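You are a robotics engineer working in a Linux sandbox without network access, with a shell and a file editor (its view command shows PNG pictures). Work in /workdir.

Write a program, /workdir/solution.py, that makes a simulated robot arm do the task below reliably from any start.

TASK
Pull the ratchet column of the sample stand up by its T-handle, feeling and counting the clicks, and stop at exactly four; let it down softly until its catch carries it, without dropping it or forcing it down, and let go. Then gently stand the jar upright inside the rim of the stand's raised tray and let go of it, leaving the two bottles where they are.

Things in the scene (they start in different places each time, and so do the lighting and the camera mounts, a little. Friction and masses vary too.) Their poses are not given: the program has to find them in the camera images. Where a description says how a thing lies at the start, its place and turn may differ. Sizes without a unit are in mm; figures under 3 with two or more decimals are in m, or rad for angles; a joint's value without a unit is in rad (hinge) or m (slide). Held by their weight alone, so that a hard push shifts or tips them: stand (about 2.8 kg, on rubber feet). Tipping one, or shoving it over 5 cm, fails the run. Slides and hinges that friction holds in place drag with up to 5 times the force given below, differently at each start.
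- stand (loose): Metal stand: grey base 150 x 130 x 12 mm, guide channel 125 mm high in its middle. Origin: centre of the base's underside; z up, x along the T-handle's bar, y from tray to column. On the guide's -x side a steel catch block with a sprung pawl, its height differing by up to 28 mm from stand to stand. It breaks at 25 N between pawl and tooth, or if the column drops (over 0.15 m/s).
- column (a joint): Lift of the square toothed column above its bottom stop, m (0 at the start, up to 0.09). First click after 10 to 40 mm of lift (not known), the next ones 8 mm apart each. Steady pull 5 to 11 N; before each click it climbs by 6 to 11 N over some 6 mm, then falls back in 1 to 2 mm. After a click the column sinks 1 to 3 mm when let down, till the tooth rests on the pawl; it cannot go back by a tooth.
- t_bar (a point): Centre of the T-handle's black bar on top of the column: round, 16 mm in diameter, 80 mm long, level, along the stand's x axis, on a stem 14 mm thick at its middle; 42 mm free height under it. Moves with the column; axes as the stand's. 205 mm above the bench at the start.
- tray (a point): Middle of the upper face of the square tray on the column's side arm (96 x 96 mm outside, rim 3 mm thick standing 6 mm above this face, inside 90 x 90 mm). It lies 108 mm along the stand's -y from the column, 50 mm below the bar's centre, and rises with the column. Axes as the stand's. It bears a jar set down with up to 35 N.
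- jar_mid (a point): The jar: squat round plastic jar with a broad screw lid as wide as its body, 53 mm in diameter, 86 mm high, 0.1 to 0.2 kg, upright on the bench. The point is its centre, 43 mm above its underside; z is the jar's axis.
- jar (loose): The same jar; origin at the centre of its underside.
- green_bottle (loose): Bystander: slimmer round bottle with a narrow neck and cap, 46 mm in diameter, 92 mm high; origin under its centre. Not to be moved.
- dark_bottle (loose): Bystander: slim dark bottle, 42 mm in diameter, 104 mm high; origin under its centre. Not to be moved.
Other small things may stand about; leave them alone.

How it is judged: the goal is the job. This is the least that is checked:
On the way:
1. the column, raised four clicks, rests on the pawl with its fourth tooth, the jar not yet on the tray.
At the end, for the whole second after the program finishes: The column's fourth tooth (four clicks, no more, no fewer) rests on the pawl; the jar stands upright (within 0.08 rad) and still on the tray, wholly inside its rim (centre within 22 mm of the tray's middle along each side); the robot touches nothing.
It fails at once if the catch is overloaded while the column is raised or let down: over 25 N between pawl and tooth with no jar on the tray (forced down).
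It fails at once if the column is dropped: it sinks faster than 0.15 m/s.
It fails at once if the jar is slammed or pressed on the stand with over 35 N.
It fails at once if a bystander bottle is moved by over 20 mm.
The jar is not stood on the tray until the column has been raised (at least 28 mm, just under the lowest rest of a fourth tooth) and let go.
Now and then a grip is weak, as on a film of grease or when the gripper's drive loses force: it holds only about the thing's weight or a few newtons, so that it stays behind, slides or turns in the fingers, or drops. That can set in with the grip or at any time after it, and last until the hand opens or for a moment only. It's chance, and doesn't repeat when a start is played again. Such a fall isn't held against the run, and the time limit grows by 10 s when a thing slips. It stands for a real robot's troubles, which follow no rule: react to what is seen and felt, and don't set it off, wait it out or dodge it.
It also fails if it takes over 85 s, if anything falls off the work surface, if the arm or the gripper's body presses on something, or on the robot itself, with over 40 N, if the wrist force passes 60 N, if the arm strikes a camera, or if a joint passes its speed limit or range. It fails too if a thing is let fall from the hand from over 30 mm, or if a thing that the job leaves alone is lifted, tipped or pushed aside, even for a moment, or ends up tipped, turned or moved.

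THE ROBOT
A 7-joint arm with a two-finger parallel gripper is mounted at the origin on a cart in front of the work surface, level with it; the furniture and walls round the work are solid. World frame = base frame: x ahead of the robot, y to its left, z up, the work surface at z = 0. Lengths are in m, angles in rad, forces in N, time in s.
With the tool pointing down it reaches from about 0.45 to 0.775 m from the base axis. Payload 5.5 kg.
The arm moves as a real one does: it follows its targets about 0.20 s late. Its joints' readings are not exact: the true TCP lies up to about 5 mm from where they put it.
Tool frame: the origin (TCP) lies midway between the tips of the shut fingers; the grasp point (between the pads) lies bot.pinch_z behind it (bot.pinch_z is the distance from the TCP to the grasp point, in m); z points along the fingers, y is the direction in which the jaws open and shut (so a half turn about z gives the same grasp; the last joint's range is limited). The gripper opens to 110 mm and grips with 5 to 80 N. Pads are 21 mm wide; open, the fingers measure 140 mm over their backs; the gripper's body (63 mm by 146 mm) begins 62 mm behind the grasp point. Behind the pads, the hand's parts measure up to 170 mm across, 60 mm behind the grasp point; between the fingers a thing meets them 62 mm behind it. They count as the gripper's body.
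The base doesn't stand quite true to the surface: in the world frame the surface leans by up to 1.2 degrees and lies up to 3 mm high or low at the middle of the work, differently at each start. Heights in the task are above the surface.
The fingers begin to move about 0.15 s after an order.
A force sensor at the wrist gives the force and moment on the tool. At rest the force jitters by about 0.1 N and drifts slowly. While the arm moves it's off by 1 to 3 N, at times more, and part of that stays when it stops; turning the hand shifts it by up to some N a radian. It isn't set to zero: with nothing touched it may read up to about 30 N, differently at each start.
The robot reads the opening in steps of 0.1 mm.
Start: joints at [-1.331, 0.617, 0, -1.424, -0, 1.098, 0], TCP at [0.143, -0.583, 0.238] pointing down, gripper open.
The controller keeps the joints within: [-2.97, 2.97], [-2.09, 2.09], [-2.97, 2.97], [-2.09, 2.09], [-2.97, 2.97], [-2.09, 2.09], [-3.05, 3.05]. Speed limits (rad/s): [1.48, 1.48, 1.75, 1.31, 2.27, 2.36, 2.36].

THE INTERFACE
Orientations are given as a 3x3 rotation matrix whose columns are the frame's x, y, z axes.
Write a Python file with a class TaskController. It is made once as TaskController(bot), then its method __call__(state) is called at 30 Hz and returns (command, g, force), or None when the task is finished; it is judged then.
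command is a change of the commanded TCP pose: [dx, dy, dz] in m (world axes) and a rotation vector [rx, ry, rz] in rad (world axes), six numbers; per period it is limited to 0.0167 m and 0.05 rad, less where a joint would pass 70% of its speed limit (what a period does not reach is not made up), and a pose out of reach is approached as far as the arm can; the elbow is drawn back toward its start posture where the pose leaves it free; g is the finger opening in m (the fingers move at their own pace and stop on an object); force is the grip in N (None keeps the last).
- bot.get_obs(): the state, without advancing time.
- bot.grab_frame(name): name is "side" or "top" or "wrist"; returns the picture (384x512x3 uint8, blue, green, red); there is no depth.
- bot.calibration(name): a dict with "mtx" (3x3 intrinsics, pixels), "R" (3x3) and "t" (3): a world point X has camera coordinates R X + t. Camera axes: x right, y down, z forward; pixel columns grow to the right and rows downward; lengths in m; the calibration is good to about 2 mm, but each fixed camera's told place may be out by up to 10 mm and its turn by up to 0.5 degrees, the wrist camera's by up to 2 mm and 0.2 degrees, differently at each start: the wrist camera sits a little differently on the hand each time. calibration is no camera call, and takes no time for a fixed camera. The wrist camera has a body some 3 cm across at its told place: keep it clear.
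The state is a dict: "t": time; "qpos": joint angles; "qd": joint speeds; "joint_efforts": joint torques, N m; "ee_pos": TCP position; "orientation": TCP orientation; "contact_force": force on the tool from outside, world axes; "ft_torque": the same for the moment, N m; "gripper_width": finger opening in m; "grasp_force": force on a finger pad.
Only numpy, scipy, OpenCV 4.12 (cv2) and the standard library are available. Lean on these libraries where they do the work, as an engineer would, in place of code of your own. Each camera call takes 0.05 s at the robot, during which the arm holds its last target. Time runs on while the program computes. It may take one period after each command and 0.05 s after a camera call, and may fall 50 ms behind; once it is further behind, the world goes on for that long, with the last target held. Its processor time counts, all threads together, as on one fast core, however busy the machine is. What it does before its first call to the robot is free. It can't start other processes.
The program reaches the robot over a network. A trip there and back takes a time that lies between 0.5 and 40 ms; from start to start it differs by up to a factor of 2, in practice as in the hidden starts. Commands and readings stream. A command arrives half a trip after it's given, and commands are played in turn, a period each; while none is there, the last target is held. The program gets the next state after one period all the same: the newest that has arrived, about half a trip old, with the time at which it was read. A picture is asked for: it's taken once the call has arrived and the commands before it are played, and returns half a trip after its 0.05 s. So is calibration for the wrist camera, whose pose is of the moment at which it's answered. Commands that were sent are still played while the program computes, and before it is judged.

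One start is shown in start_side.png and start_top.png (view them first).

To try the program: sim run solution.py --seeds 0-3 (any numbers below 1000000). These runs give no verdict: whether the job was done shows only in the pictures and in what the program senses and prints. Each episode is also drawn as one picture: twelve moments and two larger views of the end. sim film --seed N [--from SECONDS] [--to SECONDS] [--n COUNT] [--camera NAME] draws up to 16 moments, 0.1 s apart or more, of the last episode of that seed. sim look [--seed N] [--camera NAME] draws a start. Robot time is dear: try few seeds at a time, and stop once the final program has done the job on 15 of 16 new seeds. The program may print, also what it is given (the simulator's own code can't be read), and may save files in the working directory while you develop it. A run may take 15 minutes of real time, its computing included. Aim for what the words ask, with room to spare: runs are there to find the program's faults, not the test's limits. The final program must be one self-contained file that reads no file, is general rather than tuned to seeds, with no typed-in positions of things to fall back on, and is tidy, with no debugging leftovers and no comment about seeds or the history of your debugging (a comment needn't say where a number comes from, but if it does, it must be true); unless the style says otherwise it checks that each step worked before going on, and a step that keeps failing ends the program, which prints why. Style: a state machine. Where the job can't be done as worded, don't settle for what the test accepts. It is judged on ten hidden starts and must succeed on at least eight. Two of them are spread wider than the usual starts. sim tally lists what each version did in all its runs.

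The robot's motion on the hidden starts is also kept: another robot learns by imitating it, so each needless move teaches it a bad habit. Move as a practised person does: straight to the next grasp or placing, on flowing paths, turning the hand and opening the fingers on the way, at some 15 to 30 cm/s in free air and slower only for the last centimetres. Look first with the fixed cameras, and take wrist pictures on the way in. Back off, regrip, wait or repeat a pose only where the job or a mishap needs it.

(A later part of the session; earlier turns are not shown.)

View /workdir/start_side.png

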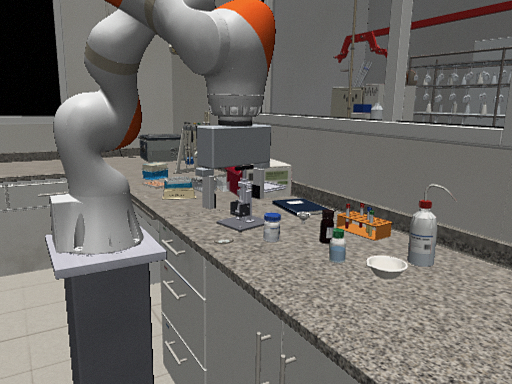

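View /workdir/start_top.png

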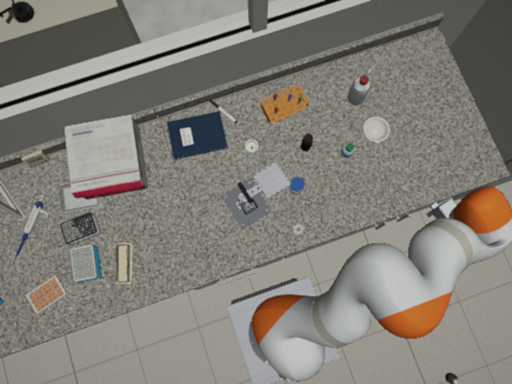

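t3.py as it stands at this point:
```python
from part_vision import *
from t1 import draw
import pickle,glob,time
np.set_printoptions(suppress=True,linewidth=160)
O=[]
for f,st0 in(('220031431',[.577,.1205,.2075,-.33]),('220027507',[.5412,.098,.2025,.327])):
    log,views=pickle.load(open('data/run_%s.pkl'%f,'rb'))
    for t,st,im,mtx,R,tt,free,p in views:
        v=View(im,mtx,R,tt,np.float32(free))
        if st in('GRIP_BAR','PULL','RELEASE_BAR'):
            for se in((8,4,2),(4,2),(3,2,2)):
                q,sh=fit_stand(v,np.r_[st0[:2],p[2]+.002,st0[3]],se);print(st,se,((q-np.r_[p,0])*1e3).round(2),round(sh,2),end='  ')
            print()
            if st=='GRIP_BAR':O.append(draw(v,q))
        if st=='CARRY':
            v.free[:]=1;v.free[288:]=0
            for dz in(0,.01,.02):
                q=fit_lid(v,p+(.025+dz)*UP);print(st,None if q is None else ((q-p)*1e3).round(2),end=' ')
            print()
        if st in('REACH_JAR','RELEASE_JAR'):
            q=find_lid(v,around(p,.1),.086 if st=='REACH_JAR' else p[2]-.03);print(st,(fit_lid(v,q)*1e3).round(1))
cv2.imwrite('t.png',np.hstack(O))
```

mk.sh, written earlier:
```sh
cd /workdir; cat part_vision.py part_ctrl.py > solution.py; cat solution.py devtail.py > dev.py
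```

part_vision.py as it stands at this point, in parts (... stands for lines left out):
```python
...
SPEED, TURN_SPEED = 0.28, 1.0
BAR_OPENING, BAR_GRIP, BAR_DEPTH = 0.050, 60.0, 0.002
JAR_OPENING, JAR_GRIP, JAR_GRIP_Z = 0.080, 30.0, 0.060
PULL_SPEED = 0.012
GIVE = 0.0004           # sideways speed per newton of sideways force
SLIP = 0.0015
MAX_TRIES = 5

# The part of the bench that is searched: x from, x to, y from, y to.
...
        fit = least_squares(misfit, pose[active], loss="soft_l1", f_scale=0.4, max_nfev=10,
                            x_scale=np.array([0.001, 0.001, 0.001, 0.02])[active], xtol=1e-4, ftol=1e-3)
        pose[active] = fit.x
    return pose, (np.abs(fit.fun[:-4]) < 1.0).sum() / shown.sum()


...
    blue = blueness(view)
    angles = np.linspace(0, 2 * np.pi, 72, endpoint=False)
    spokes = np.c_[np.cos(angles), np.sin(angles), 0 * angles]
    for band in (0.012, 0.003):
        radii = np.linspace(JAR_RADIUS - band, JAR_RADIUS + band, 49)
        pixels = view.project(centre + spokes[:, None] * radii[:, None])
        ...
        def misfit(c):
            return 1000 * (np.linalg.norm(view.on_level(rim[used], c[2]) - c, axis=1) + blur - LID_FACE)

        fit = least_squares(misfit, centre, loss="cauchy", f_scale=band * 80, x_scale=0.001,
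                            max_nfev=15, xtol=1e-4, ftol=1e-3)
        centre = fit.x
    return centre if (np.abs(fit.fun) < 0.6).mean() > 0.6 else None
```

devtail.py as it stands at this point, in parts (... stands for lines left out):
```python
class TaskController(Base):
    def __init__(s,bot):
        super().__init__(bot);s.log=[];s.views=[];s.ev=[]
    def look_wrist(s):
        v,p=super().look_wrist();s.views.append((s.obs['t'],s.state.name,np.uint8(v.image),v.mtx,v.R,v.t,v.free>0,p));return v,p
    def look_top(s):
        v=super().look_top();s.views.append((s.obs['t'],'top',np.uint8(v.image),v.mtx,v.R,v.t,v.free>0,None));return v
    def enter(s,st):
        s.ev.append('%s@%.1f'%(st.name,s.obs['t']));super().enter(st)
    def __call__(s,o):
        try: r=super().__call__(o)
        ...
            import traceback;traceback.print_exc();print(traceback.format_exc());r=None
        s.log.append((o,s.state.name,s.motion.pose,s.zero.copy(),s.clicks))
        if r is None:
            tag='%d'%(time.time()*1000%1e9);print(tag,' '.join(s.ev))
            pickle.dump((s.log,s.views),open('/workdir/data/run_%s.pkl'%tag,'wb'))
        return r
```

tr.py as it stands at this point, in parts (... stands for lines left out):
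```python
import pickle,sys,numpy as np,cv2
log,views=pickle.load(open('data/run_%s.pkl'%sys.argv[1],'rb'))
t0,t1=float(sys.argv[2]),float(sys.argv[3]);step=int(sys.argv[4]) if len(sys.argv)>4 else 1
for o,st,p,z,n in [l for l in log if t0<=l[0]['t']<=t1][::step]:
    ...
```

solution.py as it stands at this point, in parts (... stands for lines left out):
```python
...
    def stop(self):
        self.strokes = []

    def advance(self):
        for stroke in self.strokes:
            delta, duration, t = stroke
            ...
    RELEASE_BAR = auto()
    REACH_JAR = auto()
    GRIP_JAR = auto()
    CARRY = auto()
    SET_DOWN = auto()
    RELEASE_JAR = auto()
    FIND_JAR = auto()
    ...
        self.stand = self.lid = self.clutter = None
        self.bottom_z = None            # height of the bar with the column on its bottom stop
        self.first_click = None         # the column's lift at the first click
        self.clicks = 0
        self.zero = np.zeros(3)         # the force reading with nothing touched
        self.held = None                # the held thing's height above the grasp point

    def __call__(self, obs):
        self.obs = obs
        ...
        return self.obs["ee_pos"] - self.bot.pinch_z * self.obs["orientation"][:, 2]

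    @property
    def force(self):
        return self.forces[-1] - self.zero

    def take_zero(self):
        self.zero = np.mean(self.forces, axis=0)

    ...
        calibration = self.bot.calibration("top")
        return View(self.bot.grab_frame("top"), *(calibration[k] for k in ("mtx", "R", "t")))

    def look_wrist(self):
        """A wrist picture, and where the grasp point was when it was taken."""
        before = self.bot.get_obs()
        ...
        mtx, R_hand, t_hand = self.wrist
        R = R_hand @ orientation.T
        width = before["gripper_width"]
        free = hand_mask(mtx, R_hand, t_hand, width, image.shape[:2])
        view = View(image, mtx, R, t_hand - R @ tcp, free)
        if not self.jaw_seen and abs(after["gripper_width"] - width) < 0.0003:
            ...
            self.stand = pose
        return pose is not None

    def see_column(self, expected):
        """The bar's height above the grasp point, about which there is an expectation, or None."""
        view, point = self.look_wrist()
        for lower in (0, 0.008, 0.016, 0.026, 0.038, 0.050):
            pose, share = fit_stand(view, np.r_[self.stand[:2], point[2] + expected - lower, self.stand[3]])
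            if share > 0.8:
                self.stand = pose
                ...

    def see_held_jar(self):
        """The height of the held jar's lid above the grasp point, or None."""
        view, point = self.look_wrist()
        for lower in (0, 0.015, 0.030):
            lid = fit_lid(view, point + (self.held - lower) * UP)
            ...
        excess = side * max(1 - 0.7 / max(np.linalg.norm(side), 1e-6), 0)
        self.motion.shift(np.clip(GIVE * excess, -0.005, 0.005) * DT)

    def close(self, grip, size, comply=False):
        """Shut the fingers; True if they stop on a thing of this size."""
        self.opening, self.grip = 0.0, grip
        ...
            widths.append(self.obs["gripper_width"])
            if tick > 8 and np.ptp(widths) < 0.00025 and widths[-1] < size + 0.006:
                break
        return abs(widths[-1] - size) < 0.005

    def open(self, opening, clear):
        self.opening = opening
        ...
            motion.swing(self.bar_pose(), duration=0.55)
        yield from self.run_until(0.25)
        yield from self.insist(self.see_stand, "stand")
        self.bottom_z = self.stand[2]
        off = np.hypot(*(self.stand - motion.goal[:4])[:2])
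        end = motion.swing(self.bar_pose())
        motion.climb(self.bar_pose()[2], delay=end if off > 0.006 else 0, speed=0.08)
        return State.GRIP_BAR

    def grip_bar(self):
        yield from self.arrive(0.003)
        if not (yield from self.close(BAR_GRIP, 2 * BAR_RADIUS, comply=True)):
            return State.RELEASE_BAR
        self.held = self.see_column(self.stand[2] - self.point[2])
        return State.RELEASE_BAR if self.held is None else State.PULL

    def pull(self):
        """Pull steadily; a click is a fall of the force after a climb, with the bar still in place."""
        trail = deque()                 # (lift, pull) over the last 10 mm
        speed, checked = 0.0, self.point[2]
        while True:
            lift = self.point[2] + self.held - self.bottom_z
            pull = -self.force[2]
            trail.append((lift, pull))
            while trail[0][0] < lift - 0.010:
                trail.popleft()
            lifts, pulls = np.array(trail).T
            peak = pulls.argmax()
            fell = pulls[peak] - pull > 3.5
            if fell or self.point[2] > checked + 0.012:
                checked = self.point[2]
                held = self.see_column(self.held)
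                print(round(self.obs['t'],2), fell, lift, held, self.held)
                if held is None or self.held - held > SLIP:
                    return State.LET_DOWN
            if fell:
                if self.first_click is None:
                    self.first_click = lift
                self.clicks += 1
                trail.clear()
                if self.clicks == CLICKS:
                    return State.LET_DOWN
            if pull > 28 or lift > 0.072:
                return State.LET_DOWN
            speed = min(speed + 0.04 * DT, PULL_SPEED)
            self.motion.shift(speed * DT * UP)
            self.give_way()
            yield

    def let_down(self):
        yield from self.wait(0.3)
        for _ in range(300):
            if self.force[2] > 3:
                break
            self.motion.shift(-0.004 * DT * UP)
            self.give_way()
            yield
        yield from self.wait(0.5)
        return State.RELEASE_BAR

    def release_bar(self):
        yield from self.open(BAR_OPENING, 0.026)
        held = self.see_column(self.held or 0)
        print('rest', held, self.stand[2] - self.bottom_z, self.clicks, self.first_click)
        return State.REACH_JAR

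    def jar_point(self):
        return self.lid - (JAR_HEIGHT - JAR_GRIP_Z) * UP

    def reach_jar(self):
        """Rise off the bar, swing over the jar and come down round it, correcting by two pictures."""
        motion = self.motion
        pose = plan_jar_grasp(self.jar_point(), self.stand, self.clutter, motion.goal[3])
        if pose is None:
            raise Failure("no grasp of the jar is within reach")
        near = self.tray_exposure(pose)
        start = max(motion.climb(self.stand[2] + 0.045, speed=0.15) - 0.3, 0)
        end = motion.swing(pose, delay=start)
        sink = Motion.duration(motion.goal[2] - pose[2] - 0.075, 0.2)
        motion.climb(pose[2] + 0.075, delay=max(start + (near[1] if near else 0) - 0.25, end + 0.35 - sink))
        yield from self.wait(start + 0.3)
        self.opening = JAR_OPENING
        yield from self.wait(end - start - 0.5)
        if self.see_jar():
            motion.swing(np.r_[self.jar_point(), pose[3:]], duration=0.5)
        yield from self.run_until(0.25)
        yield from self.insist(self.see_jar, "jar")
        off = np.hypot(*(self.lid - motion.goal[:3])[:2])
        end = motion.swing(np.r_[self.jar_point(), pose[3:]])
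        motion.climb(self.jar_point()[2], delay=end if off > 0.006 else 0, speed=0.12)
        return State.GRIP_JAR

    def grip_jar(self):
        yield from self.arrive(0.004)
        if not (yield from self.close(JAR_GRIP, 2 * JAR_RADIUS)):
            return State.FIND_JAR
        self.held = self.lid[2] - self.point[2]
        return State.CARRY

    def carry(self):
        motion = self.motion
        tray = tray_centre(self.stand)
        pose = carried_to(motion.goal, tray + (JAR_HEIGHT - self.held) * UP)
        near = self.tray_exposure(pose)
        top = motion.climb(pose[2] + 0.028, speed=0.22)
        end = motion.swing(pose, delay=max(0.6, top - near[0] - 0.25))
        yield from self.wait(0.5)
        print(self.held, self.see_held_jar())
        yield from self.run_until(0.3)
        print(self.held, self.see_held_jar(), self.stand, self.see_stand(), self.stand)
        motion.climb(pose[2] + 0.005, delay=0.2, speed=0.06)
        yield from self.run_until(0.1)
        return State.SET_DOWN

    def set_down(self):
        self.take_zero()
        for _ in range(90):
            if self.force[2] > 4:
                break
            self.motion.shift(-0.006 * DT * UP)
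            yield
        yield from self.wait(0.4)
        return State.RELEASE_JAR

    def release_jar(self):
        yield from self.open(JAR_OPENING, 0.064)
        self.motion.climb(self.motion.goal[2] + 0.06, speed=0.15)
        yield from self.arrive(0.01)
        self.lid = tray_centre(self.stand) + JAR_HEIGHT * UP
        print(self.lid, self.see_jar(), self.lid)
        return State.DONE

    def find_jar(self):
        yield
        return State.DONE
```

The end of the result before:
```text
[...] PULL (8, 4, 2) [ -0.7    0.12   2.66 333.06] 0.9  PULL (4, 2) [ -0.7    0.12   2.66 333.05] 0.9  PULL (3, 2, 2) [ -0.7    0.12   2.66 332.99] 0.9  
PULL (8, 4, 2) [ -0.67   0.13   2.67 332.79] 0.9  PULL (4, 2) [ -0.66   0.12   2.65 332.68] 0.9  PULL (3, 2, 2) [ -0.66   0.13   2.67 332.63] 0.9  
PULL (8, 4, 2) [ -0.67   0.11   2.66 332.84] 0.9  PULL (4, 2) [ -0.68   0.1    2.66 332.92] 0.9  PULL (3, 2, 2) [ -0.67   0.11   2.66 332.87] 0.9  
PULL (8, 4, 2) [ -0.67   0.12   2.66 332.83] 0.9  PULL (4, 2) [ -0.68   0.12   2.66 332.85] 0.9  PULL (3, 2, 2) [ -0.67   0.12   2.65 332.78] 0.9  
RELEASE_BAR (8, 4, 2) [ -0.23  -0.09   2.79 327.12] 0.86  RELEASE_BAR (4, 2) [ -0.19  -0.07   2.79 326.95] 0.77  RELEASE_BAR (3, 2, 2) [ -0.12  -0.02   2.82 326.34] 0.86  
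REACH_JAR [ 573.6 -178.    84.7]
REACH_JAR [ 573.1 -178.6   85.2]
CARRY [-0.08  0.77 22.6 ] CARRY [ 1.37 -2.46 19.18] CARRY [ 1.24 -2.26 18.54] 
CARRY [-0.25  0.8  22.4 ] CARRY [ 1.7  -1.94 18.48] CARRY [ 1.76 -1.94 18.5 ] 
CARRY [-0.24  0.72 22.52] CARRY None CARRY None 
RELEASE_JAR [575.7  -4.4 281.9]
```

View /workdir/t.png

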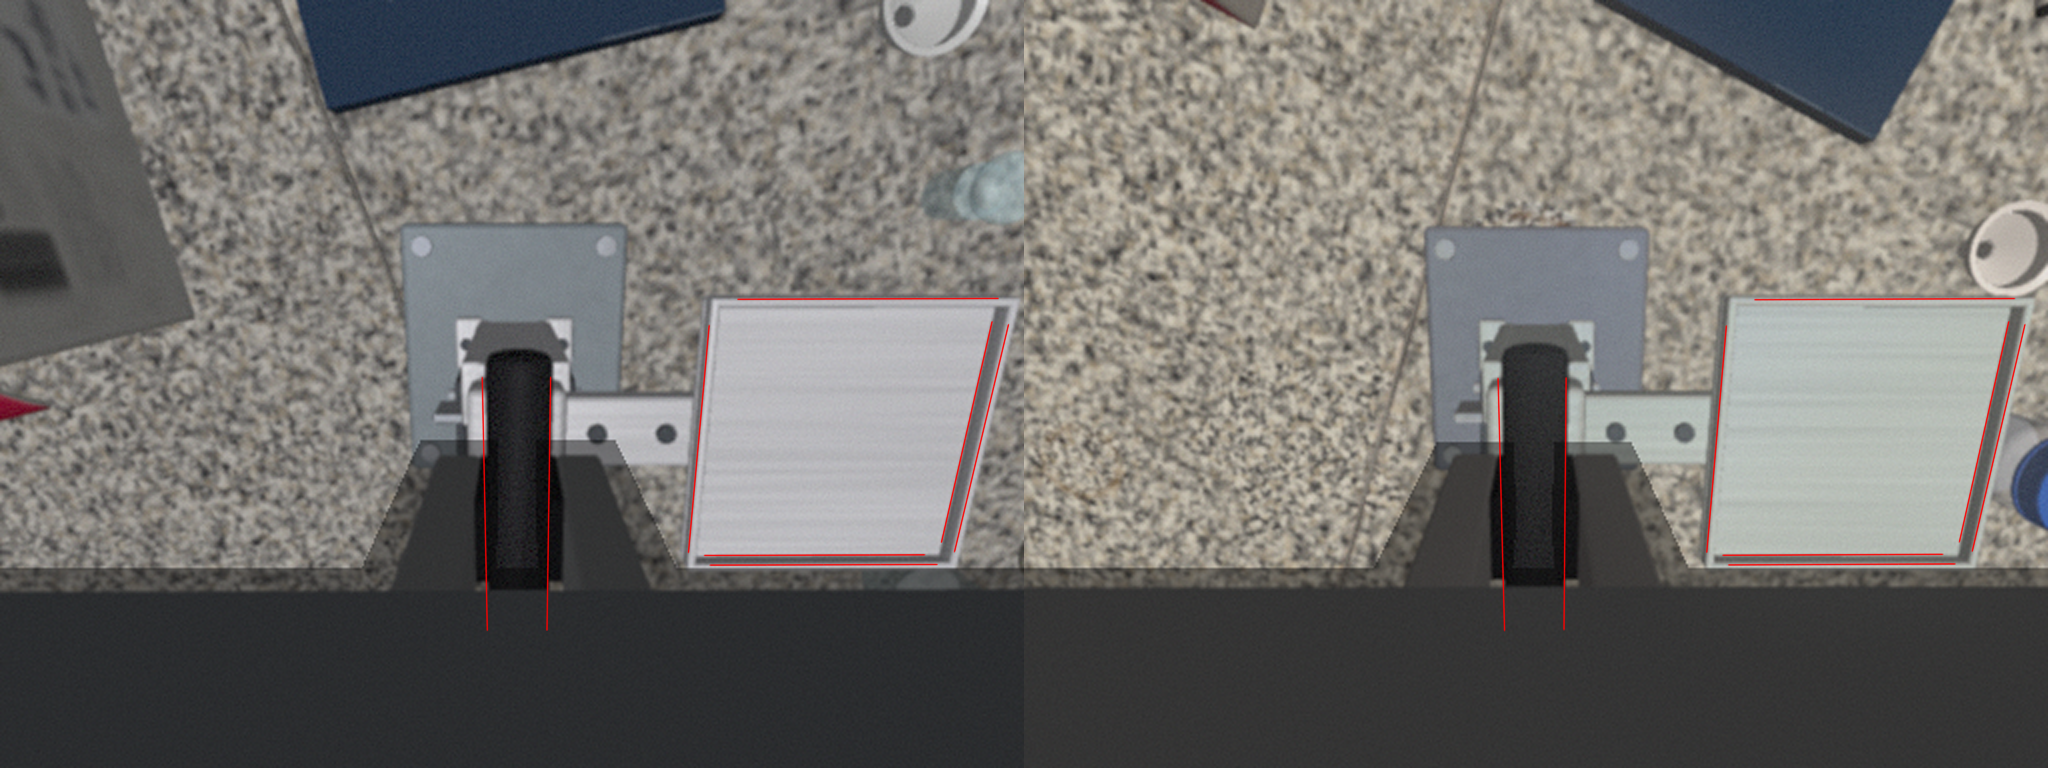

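```bash
cd /workdir; python3 - <<'E'
s=open('part_vision.py').read()
s=s.replace("    return pose, (np.abs(fit.fun[:-4]) < 1.0).sum() / shown.sum()","    tolerance = max(1.0, 0.001 * view.mtx[0, 0] / np.linalg.norm(view.centre - pose[:3]))\n    return pose, (np.abs(fit.fun[:-4]) < tolerance).sum() / shown.sum()")
s=s.replace("for band in (0.012, 0.003):","for band in (0.012, 0.006, 0.003):")
s=s.replace('''loss="cauchy", f_scale=band * 80, x_scale=0.001,
                            max_nfev=15, xtol=1e-4, ftol=1e-3)''','''loss="soft_l1", f_scale=0.2, x_scale=0.003,
                            max_nfev=20, xtol=1e-5, ftol=1e-3)''')
s=s.replace("PULL_SPEED = 0.012\n","PULL_SPEED, LOWER_SPEED, PLACE_SPEED = 0.012, 0.002, 0.003\nCLICK_STEP = 3.5         # least climb and fall of the pull that makes a click\nSINK = 0.002            # from a click down to its tooth's rest, give or take 1 mm\n")
s=s.replace("SLIP = 0.0015\n","BAR_SLIP, JAR_SLIP = 0.001, 0.003\n")
open('part_vision.py','w').write(s)

s=open('part_ctrl.py').read()
s=s.replace("    CARRY = auto()\n","    LIFT_JAR = auto()\n    PUT_BACK = auto()\n    CARRY = auto()\n")
s=s.replace('''    def look_wrist(self):''','''    def look_wrist(self, between_fingers=False):''')
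s=s.replace("free = hand_mask(mtx, R_hand, t_hand, width, image.shape[:2])","free = hand_mask(mtx, R_hand, t_hand, None if between_fingers else width, image.shape[:2])")
s=s.replace('''        view, point = self.look_wrist()
        for lower in (0, 0.015, 0.030):''','''        view, point = self.look_wrist(between_fingers=True)
        for lower in (0, 0.012, 0.024):''')
s=s.replace("for lower in (0, 0.008, 0.016, 0.026, 0.038, 0.050):","for lower in np.arange(0, 0.056, 0.007):")
s=s.replace("        self.clicks = 0\n","        self.clicks = 0\n        self.highest = 0.0              # the greatest lift at which a click may have gone unfelt\n        self.slipped = False\n")
s=s.replace('''    @property
    def force(self):''','''    @property
    def lift(self):
        """The lift of the held column above its bottom stop."""
        return self.point[2] + self.held - self.bottom_z

    @property
    def force(self):''')
s=s.replace('''    def take_zero(self):''','''    def holds(self, size):
        """Whether the fingers still stand on a thing of this size, and press on it."""
        return abs(self.obs["gripper_width"] - size) < 0.004 and self.obs["grasp_force"] > 0.4 * self.grip

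    def take_zero(self):''')
s=s.replace("        return abs(widths[-1] - size) < 0.005\n","        return self.holds(size)\n")
s=s.replace('''    def close(self, grip''','''    def ease_off(self):
        """After a touch from above, take back the travel that the arm has yet to follow."""
        self.motion.stop()
        self.motion.shift(max(self.point[2] - self.motion.pose[2], 0) * UP)
        yield

    def close(self, grip''')
s=s.replace("        self.bottom_z = self.stand[2]\n        off","        off")
a=s.index("    def grip_bar(self):")
s=s[:a]+'''    def grip_bar(self):
        yield from self.arrive(0.005)
        closed = yield from self.close(BAR_GRIP, 2 * BAR_RADIUS, comply=True)
        self.held = self.stand[2] - self.point[2]
        held = self.see_column()
        if held is not None:
            self.held = held
        if self.bottom_z is None:
            self.bottom_z = self.stand[2]
        return State.PULL if closed and held is not None else State.RELEASE_BAR

    def click_lift(self, number):
        return self.first_click + (number - 1) * PITCH

    def bar_stays_put(self):
        """Check with a picture that the bar has not slid in the fingers."""
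        held = self.see_column()
        stays = held is not None and self.held - held < BAR_SLIP
        if not stays and held is not None:
            self.held = held
        return stays

    def pull(self):
        """Pull steadily. A click is a climb and a fall of the force with the bar still in place."""
        trail = deque()                 # (lift, pull) since the last click, 12 mm at most
        speed, start, checked = 0.0, self.lift, self.lift
        self.slipped = False
        while self.clicks < CLICKS:
            lift, pull = self.lift, -self.force[2]
            if lift > start + 0.0005:
                trail.append((lift, pull))
            while trail and trail[0][0] < lift - 0.012:
                trail.popleft()
            pulls = np.array([p for _, p in trail] or [pull])
            peak = pulls.argmax()
            fell = pulls[peak] - pull > CLICK_STEP
            climbing = pull > pulls.min() + CLICK_STEP / 2
            if climbing:
                self.highest = max(self.highest, lift + 0.003)

            # A picture blinds the force sensor for a moment, so none is taken just before a click.
            if self.first_click is None:
                due, overdue = None, lift > FIRST_CLICK_MAX + 0.004
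                check = lift > checked + (0.020 if climbing else 0.010)
            else:
                due = self.click_lift(self.clicks + 1)
                check = overdue = lift > due + 0.003
            if fell or check:
                checked = lift
            if not self.holds(2 * BAR_RADIUS) or ((fell or check) and not self.bar_stays_put()):
                self.slipped = True
                break
            if overdue or pull > 27:
                break
            if fell:
                if due is None and lift > 0.008 and pulls[peak] - pulls[:peak + 1].min() > CLICK_STEP:
                    self.first_click, self.clicks = lift, 1
                elif due is not None and lift > due - 0.0025:
                    self.clicks += 1
                trail.clear()

            # Ease up toward a stop just beyond the last click, and creep on if it is late.
            speed = min(speed + 0.06 * DT, PULL_SPEED)
            if self.clicks == CLICKS - 1:
                ahead = self.motion.pose[2] - self.point[2]
                speed = np.clip(5 * (self.click_lift(CLICKS) + 0.0016 - lift - ahead), 0.003, speed)
            self.motion.shift(speed * DT * UP)
            self.give_way()
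            yield
        if self.clicks == CLICKS:
            yield from self.wait(0.15)
        return State.LET_DOWN

    def rest_near(self, lift):
        """Whether the column, let down from this lift, may come to rest within a few mm."""
        return self.clicks > 0 or lift < 0.006 or lift > self.highest - 0.016

    def let_down(self):
        """Lower the column until the pawl, or the bottom stop, takes its weight from the hand."""
        checked, seen = self.point[2], self.lift
        surely_free = np.inf if self.clicks < CLICKS else self.click_lift(CLICKS) - 0.0003
        while self.obs["gripper_width"] > BAR_RADIUS:
            if self.force[2] > (6.0 if self.lift > surely_free else 1.0):
                break
            if self.point[2] < checked - (0.002 if self.slipped else 0.006):
                checked = self.point[2]
                self.slipped |= not self.bar_stays_put()
                if self.stand[2] - self.bottom_z > seen - 0.0005:       # it sinks no further
                    break
                seen = self.stand[2] - self.bottom_z
            self.motion.shift(-(LOWER_SPEED if self.rest_near(self.lift) else PULL_SPEED) * DT * UP)
            self.give_way()
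            yield
        yield from self.ease_off()
        return State.RELEASE_BAR

    def release_bar(self):
        """Let go, and tell from the column's height on which tooth it rests."""
        yield from self.open(BAR_OPENING, 0.024)
        yield from self.insist(lambda: self.see_column() is not None, "column")
        rest = self.stand[2] - self.bottom_z
        if rest < 0.004:
            self.first_click, self.clicks = None, 0
        elif self.first_click is None:
            self.first_click, self.clicks = rest + SINK, 1
        else:
            self.clicks = round((rest + SINK - self.first_click) / PITCH) + 1
        if self.clicks > CLICKS:
            raise Failure("the column has gone past its fourth tooth and cannot go back")
        if self.clicks == CLICKS:
            return State.REACH_JAR
        print(f"The column rests after {self.clicks} clicks; gripping the bar again.")
        self.motion.swing(self.bar_pose())
        self.motion.climb(self.bar_pose()[2], speed=0.08)
        return State.GRIP_BAR

    def jar_point(self):
        return self.lid - (JAR_HEIGHT - JAR_GRIP_Z) * UP

    def reach_jar(self):
        """Rise clear, swing over the jar and come down round it, correcting by two pictures."""
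        motion = self.motion
        pose = plan_jar_grasp(self.jar_point(), self.stand, self.clutter, motion.goal[3])
        if pose is None:
            raise Failure("no grasp of the jar is within reach")
        hover = pose[2] + 0.075
        near = self.tray_exposure(pose) if np.abs(pose - motion.goal)[[0, 1]].max() > 0.02 else None
        height = max(motion.goal[2], hover, self.stand[2] + 0.045 if near else 0)
        start = max(motion.climb(height, speed=0.15) - 0.2, 0)
        end = motion.swing(pose, delay=start)
        sink = Motion.duration(height - hover, 0.2)
        motion.climb(hover, delay=max(start + (near[1] - 0.2 if near else 0), end + 0.35 - sink, start))
        yield from self.wait(start + 0.2)
        self.opening = JAR_OPENING
        yield from self.wait(end - start - 0.3)
        if self.see_jar():
            motion.swing(np.r_[self.jar_point(), pose[3:]], duration=0.5)
        yield from self.run_until(0.25)
        yield from self.insist(self.see_jar, "jar")
        off = np.hypot(*(self.lid - motion.goal[:3])[:2])
        end = motion.swing(np.r_[self.jar_point(), pose[3:]])
        motion.climb(self.jar_point()[2], delay=end if off > 0.006 else 0, speed=0.14)
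        return State.GRIP_JAR

    def grip_jar(self):
        yield from self.arrive(0.007)
        closed = yield from self.close(JAR_GRIP, 2 * JAR_RADIUS)
        self.held = self.lid[2] - self.point[2]
        held = self.see_held_jar()
        if not closed or held is None:
            return State.FIND_JAR
        self.held, self.lid[2] = held, self.point[2] + held
        return State.LIFT_JAR

    def place_pose(self):
        """The hand pose at which the held jar stands in the middle of the tray."""
        return carried_to(self.motion.goal, tray_centre(self.stand) + (JAR_HEIGHT - self.held) * UP)

    def jar_stays_put(self):
        """Check with a picture that the jar has not slid in the fingers."""
        held = self.see_held_jar()
        stays = held is not None and self.held - held < JAR_SLIP
        self.held = self.held if held is None else held
        return stays

    def lift_jar(self):
        """Start the lift, and check that the jar comes along while it is still low."""
        self.motion.climb(self.place_pose()[2] + 0.028, speed=0.22)
        yield from self.wait(0.45)
        if self.holds(2 * JAR_RADIUS) and self.jar_stays_put():
            return State.CARRY
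        self.motion.stop()
        return State.PUT_BACK

    def put_back(self):
        """The jar slid as it was lifted: stand it where it was, for a fresh grip."""
        print("The jar slips; gripping it again.")
        yield from self.arrive(0.002)
        held = self.see_held_jar() if self.obs["gripper_width"] > JAR_RADIUS else None
        if held is not None:
            self.held = held
            yield from self.touch_down(self.lid[2] - held)
        return State.FIND_JAR

    def carry(self):
        """Swing the jar over its neighbours to the tray."""
        motion = self.motion
        pose = self.place_pose()
        near = self.tray_exposure(pose)
        end = motion.swing(pose, delay=max(0.15, motion.time_left - near[0] - 0.2))
        for _ in self.wait(end - 0.15):
            if self.obs["gripper_width"] < JAR_RADIUS:
                motion.brake()
                return State.FIND_JAR
            yield
        return State.SET_DOWN

    def set_down(self):
        self.jar_stays_put()
        yield from self.touch_down(self.place_pose()[2])
        return State.RELEASE_JAR

    def touch_down(self, z):
        """Lower the held jar until it stands, which is expected with the hand at height z."""
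        motion = self.motion
        self.take_zero()
        motion.climb(min(z + 0.003, motion.goal[2]), speed=0.07)
        while motion.pose[2] > z - 0.008 and self.obs["gripper_width"] > JAR_RADIUS:
            creeping = self.point[2] < z + 0.006
            if self.force[2] > (2.5 if creeping else 6.0):
                break
            if not creeping and self.force[2] < 2:
                self.zero = self.zero + 0.25 * self.force
            if motion.time_left < 0.1:
                motion.shift(-PLACE_SPEED * DT * UP)
            yield
        yield from self.ease_off()

    def jar_on_tray(self):
        """Whether the lid, as last seen, is that of a jar standing inside the rim."""
        off = (self.lid - tray_centre(self.stand)) @ turn(self.stand[3])
        return np.abs(off[:2]).max() < 0.016 and abs(off[2] - JAR_HEIGHT) < 0.008

    def release_jar(self):
        """Let go, draw back and check that the jar stands on the tray."""
        yield from self.open(JAR_OPENING, 0.062)
        self.lid = tray_centre(self.stand) + JAR_HEIGHT * UP
        self.motion.climb(self.lid[2] + 0.040, speed=0.15)
        yield from self.arrive(0.010)
        return State.DONE if self.see_jar() and self.jar_on_tray() else State.FIND_JAR

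    def find_jar(self):
        """After a mishap: open the hand, rise and look where the jar has got to."""
        motion = self.motion
        yield from self.open(JAR_OPENING, 0.062)
        motion.climb(max(motion.goal[2], self.lid[2] + 0.050), speed=0.15)
        yield from self.arrive(0.005)
        if self.see_jar():
            return State.DONE if self.jar_on_tray() else State.REACH_JAR
        yield from self.wait(1.0)
        self.look_wrist(); self.look_top()
        raise Failure("the jar is lost")
'''
s=s.replace('''    def see_column(self, expected):
        """The bar's height above the grasp point, about which there is an expectation, or None."""''','''    def see_column(self):
        """The height above the grasp point of the bar that is, or just was, held; or None."""''').replace("point[2] + expected - lower","point[2] + self.held - lower")
s=s.replace('''    def advance(self):''','''    def brake(self):
        """Come to a smooth halt."""
        step = sum(d * (self.progress(t + DT, T) - self.progress(t, T)) for d, T, t in self.strokes)
        self.strokes = [[step / DT * 0.25, 0.5, 0.25]] if self.strokes else []

    def advance(self):''')
open('part_ctrl.py','w').write(s)
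s=open('devtail.py').read()
s=s.replace("def look_wrist(s):","def look_wrist(s,**k):").replace("super().look_wrist()","super().look_wrist(**k)")
s=s.replace("        s.ev.append(","        if s.state is State.RELEASE_BAR: print('rest %.1f first %s n %d'%((s.stand[2]-s.bottom_z)*1e3,s.first_click,s.clicks))\n        if s.state is State.RELEASE_JAR: print('jar off',((s.lid-tray_centre(s.stand))@turn(s.stand[3])*1e3).round(1),'pose',s.motion.goal.round(2))\n        s.ev.append(")
s=s.replace("print(tag,' '.join(s.ev))","print(tag,' '.join(s.ev));print({n:round(max(l[0]['contact_force'][2]-l[3][2] for l in s.log if l[1] in m),1) for n,m in (('down',('LET_DOWN','RELEASE_BAR')),('set',('RELEASE_JAR',))) if any(l[1] in m for l in s.log)})")
open('devtail.py','w').write(s)
E
python3 t3.py | grep -E 'CARRY|JAR|GRIP'; sh mk.sh; sim run dev.py --seeds 0-3
```

```text
GRIP_BAR (8, 4, 2) [  -0.17    0.47    3.02 -325.33] 1.0  GRIP_BAR (4, 2) [  -0.14    0.46    3.01 -325.74] 1.0  GRIP_BAR (3, 2, 2) [  -0.15    0.48    3.03 -325.49] 1.0  
REACH_JAR [ 507.4 -271.3   87.1]
REACH_JAR [ 506.5 -271.6   86.6]
CARRY [-0.31 -0.22 24.34] CARRY [-0.31 -0.22 24.35] CARRY [-0.32 -0.23 24.34] 
CARRY [-0.2  -0.31 24.28] CARRY [-0.2  -0.31 24.28] CARRY [-0.2  -0.31 24.28] 
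CARRY [-0.18 -0.3  24.26] CARRY [-0.18 -0.3  24.27] CARRY [-0.18 -0.3  24.27] 
RELEASE_JAR [542.2  16.1 243.9]
GRIP_BAR (8, 4, 2) [ -0.64   0.15   2.63 332.53] 1.0  GRIP_BAR (4, 2) [ -0.63   0.15   2.63 332.42] 1.0  GRIP_BAR (3, 2, 2) [ -0.64   0.14   2.63 332.43] 1.0  
REACH_JAR [ 573.6 -178.    84.7]
REACH_JAR [ 573.1 -178.6   85.2]
CARRY [-0.07  0.69 22.8 ] CARRY [-0.08  0.7  22.78] CARRY [-0.08  0.7  22.79] 
CARRY [-0.24  0.76 22.53] CARRY [-0.24  0.76 22.55] CARRY [-0.24  0.77 22.53] 
CARRY [-0.23  0.7  22.61] CARRY [-0.23  0.7  22.61] CARRY [-0.23  0.7  22.61] 
RELEASE_JAR [575.7  -4.4 281.9]
seed 0: ran (24.85 s, 0.13 s of it while the program computed)
  peaks (forces smoothed over 0.04 s; joint_speed as a share of its limit): {'wrist_N': 18.46, 'joint_speed': 0.32}
  printed:
    rest 56.4 first 0.034063641764629116 n 4
    jar off [ 0.  -0.1 86.2] pose [0.54 0.02 0.34 0.56 0.  ]
    220211095 REACH_BAR@0.0 GRIP_BAR@4.7 PULL@6.2 LET_DOWN@12.0 RELEASE_BAR@13.7 REACH_JAR@13.9 GRIP_JAR@16.8 LIFT_JAR@18.3 CARRY@18.8 SET_DOWN@20.5 RELEASE_JAR@22.3 DONE@23.5
    {'down': np.float64(4.2), 'set': np.float64(6.9)}
seed 1: ran (24.1 s, 0.15 s of it while the program computed)
  peaks (forces smoothed over 0.04 s; joint_speed as a share of its limit): {'wrist_N': 16.64, 'joint_speed': 0.37}
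  printed:
    rest 42.7 first 0.019804208229995124 n 4
    jar off [ 0.  -0.1 86.8] pose [ 0.58 -0.    0.32 -0.85  0.  ]
    220212666 REACH_BAR@0.0 GRIP_BAR@4.6 PULL@6.1 LET_DOWN@10.8 RELEASE_BAR@12.2 REACH_JAR@12.5 GRIP_JAR@15.6 LIFT_JAR@17.1 CARRY@17.6 SET_DOWN@19.3 RELEASE_JAR@21.6 DONE@22.7
    {'down': np.float64(3.7), 'set': np.float64(5.8)}
seed 2: ran (25.09 s, 0.13 s of it while the program computed)
  peaks (forces smoothed over 0.04 s; joint_speed as a share of its limit): {'wrist_N': 17.53, 'joint_speed': 0.31}
  printed:
    rest 50.4 first 0.028033132779889114 n 4
    jar off [-0.3 -0.1 87.3] pose [0.52 0.06 0.33 0.3  0.  ]
    220213270 REACH_BAR@0.0 GRIP_BAR@4.9 PULL@6.4 LET_DOWN@11.9 RELEASE_BAR@13.6 REACH_JAR@13.8 GRIP_JAR@16.7 LIFT_JAR@18.2 CARRY@18.8 SET_DOWN@20.5 RELEASE_JAR@22.5 DONE@23.7
    {'down': np.float64(5.0), 'set': np.float64(6.5)}
seed 3: ran (22.8 s, 0.19 s of it while the program computed)
  peaks (forces smoothed over 0.04 s; joint_speed as a share of its limit): {'wrist_N': 20.1, 'joint_speed': 0.32}
  printed:
    rest 36.9 first 0.013769666050955282 n 4
    jar off [ 0.2  0.4 86.9] pose [0.48 0.03 0.32 0.58 0.  ]
    220209176 REACH_BAR@0.0 GRIP_BAR@4.6 PULL@6.1 LET_DOWN@10.2 RELEASE_BAR@11.7 REACH_JAR@12.0 GRIP_JAR@14.7 LIFT_JAR@16.2 CARRY@16.7 SET_DOWN@18.3 RELEASE_JAR@20.2 DONE@21.4
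    {'down': np.float64(4.8), 'set': np.float64(7.0)}
seed 0 drawn, picture: /workdir/pics/film_17_0.png
seed 1 drawn, picture: /workdir/pics/film_17_1.png
seed 2 drawn, picture: /workdir/pics/film_17_2.png
seed 3 drawn, picture: /workdir/pics/film_17_3.png
4 run
```

View /workdir/pics/film_17_3.png

```bash
cd /workdir; cat > plot.py <<'E'
import pickle,sys,numpy as np,cv2
P=[]
for tag in sys.argv[1:]:
    log,views=pickle.load(open('data/run_%s.pkl'%tag,'rb'))
    im=np.full((260,1700,3),255,np.uint8)
    L=[l for l in log if l[1] in('PULL','LET_DOWN','RELEASE_BAR')]
    z0=L[0][0]['ee_pos'][2]
    for f in range(-10,26,5): cv2.line(im,(0,185-f*7),(700,185-f*7),(200,200,200) if f else (0,0,0))
    pts=[(int(20+(l[0]['ee_pos'][2]-z0)*1e4),int(185+(l[0]['contact_force'][2]-l[3][2])*7)) for l in L]
    for a,b,l in zip(pts,pts[1:],L): cv2.line(im,a,b,(255,0,0) if l[1]=='PULL' else (0,0,255));cv2.circle(im,a,1,(0,0,0))
    cv2.polylines(im,[np.int32([(p[0],185-7*np.hypot(*(l[0]['contact_force']-l[3])[:2])) for p,l in zip(pts,L)])],0,(0,160,0))
    t=np.array([l[0]['t'] for l in log]);x=np.array([l[0]['ee_pos'] for l in log]);v=np.linalg.norm(np.diff(x,axis=0),axis=1)/np.maximum(np.diff(t),1e-3)
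    k=980/max(t[-1],25)
    for y in(0,.1,.2,.3): cv2.line(im,(720,int(250-y*700)),(1700,int(250-y*700)),(200,200,200))
    cv2.polylines(im,[np.int32(np.c_[720+t[1:]*k,250-v*700])],0,(0,0,0));cv2.polylines(im,[np.int32(np.c_[720+t*k,250-x[:,2]*700])],0,(0,0,255))
    cv2.putText(im,tag,(600,15),0,.5,(0,0,0));P.append(im)
cv2.imwrite('t.png',np.vstack(P))
E
python3 plot.py 220211095 220212666 220213270 220209176
```

View /workdir/t.png

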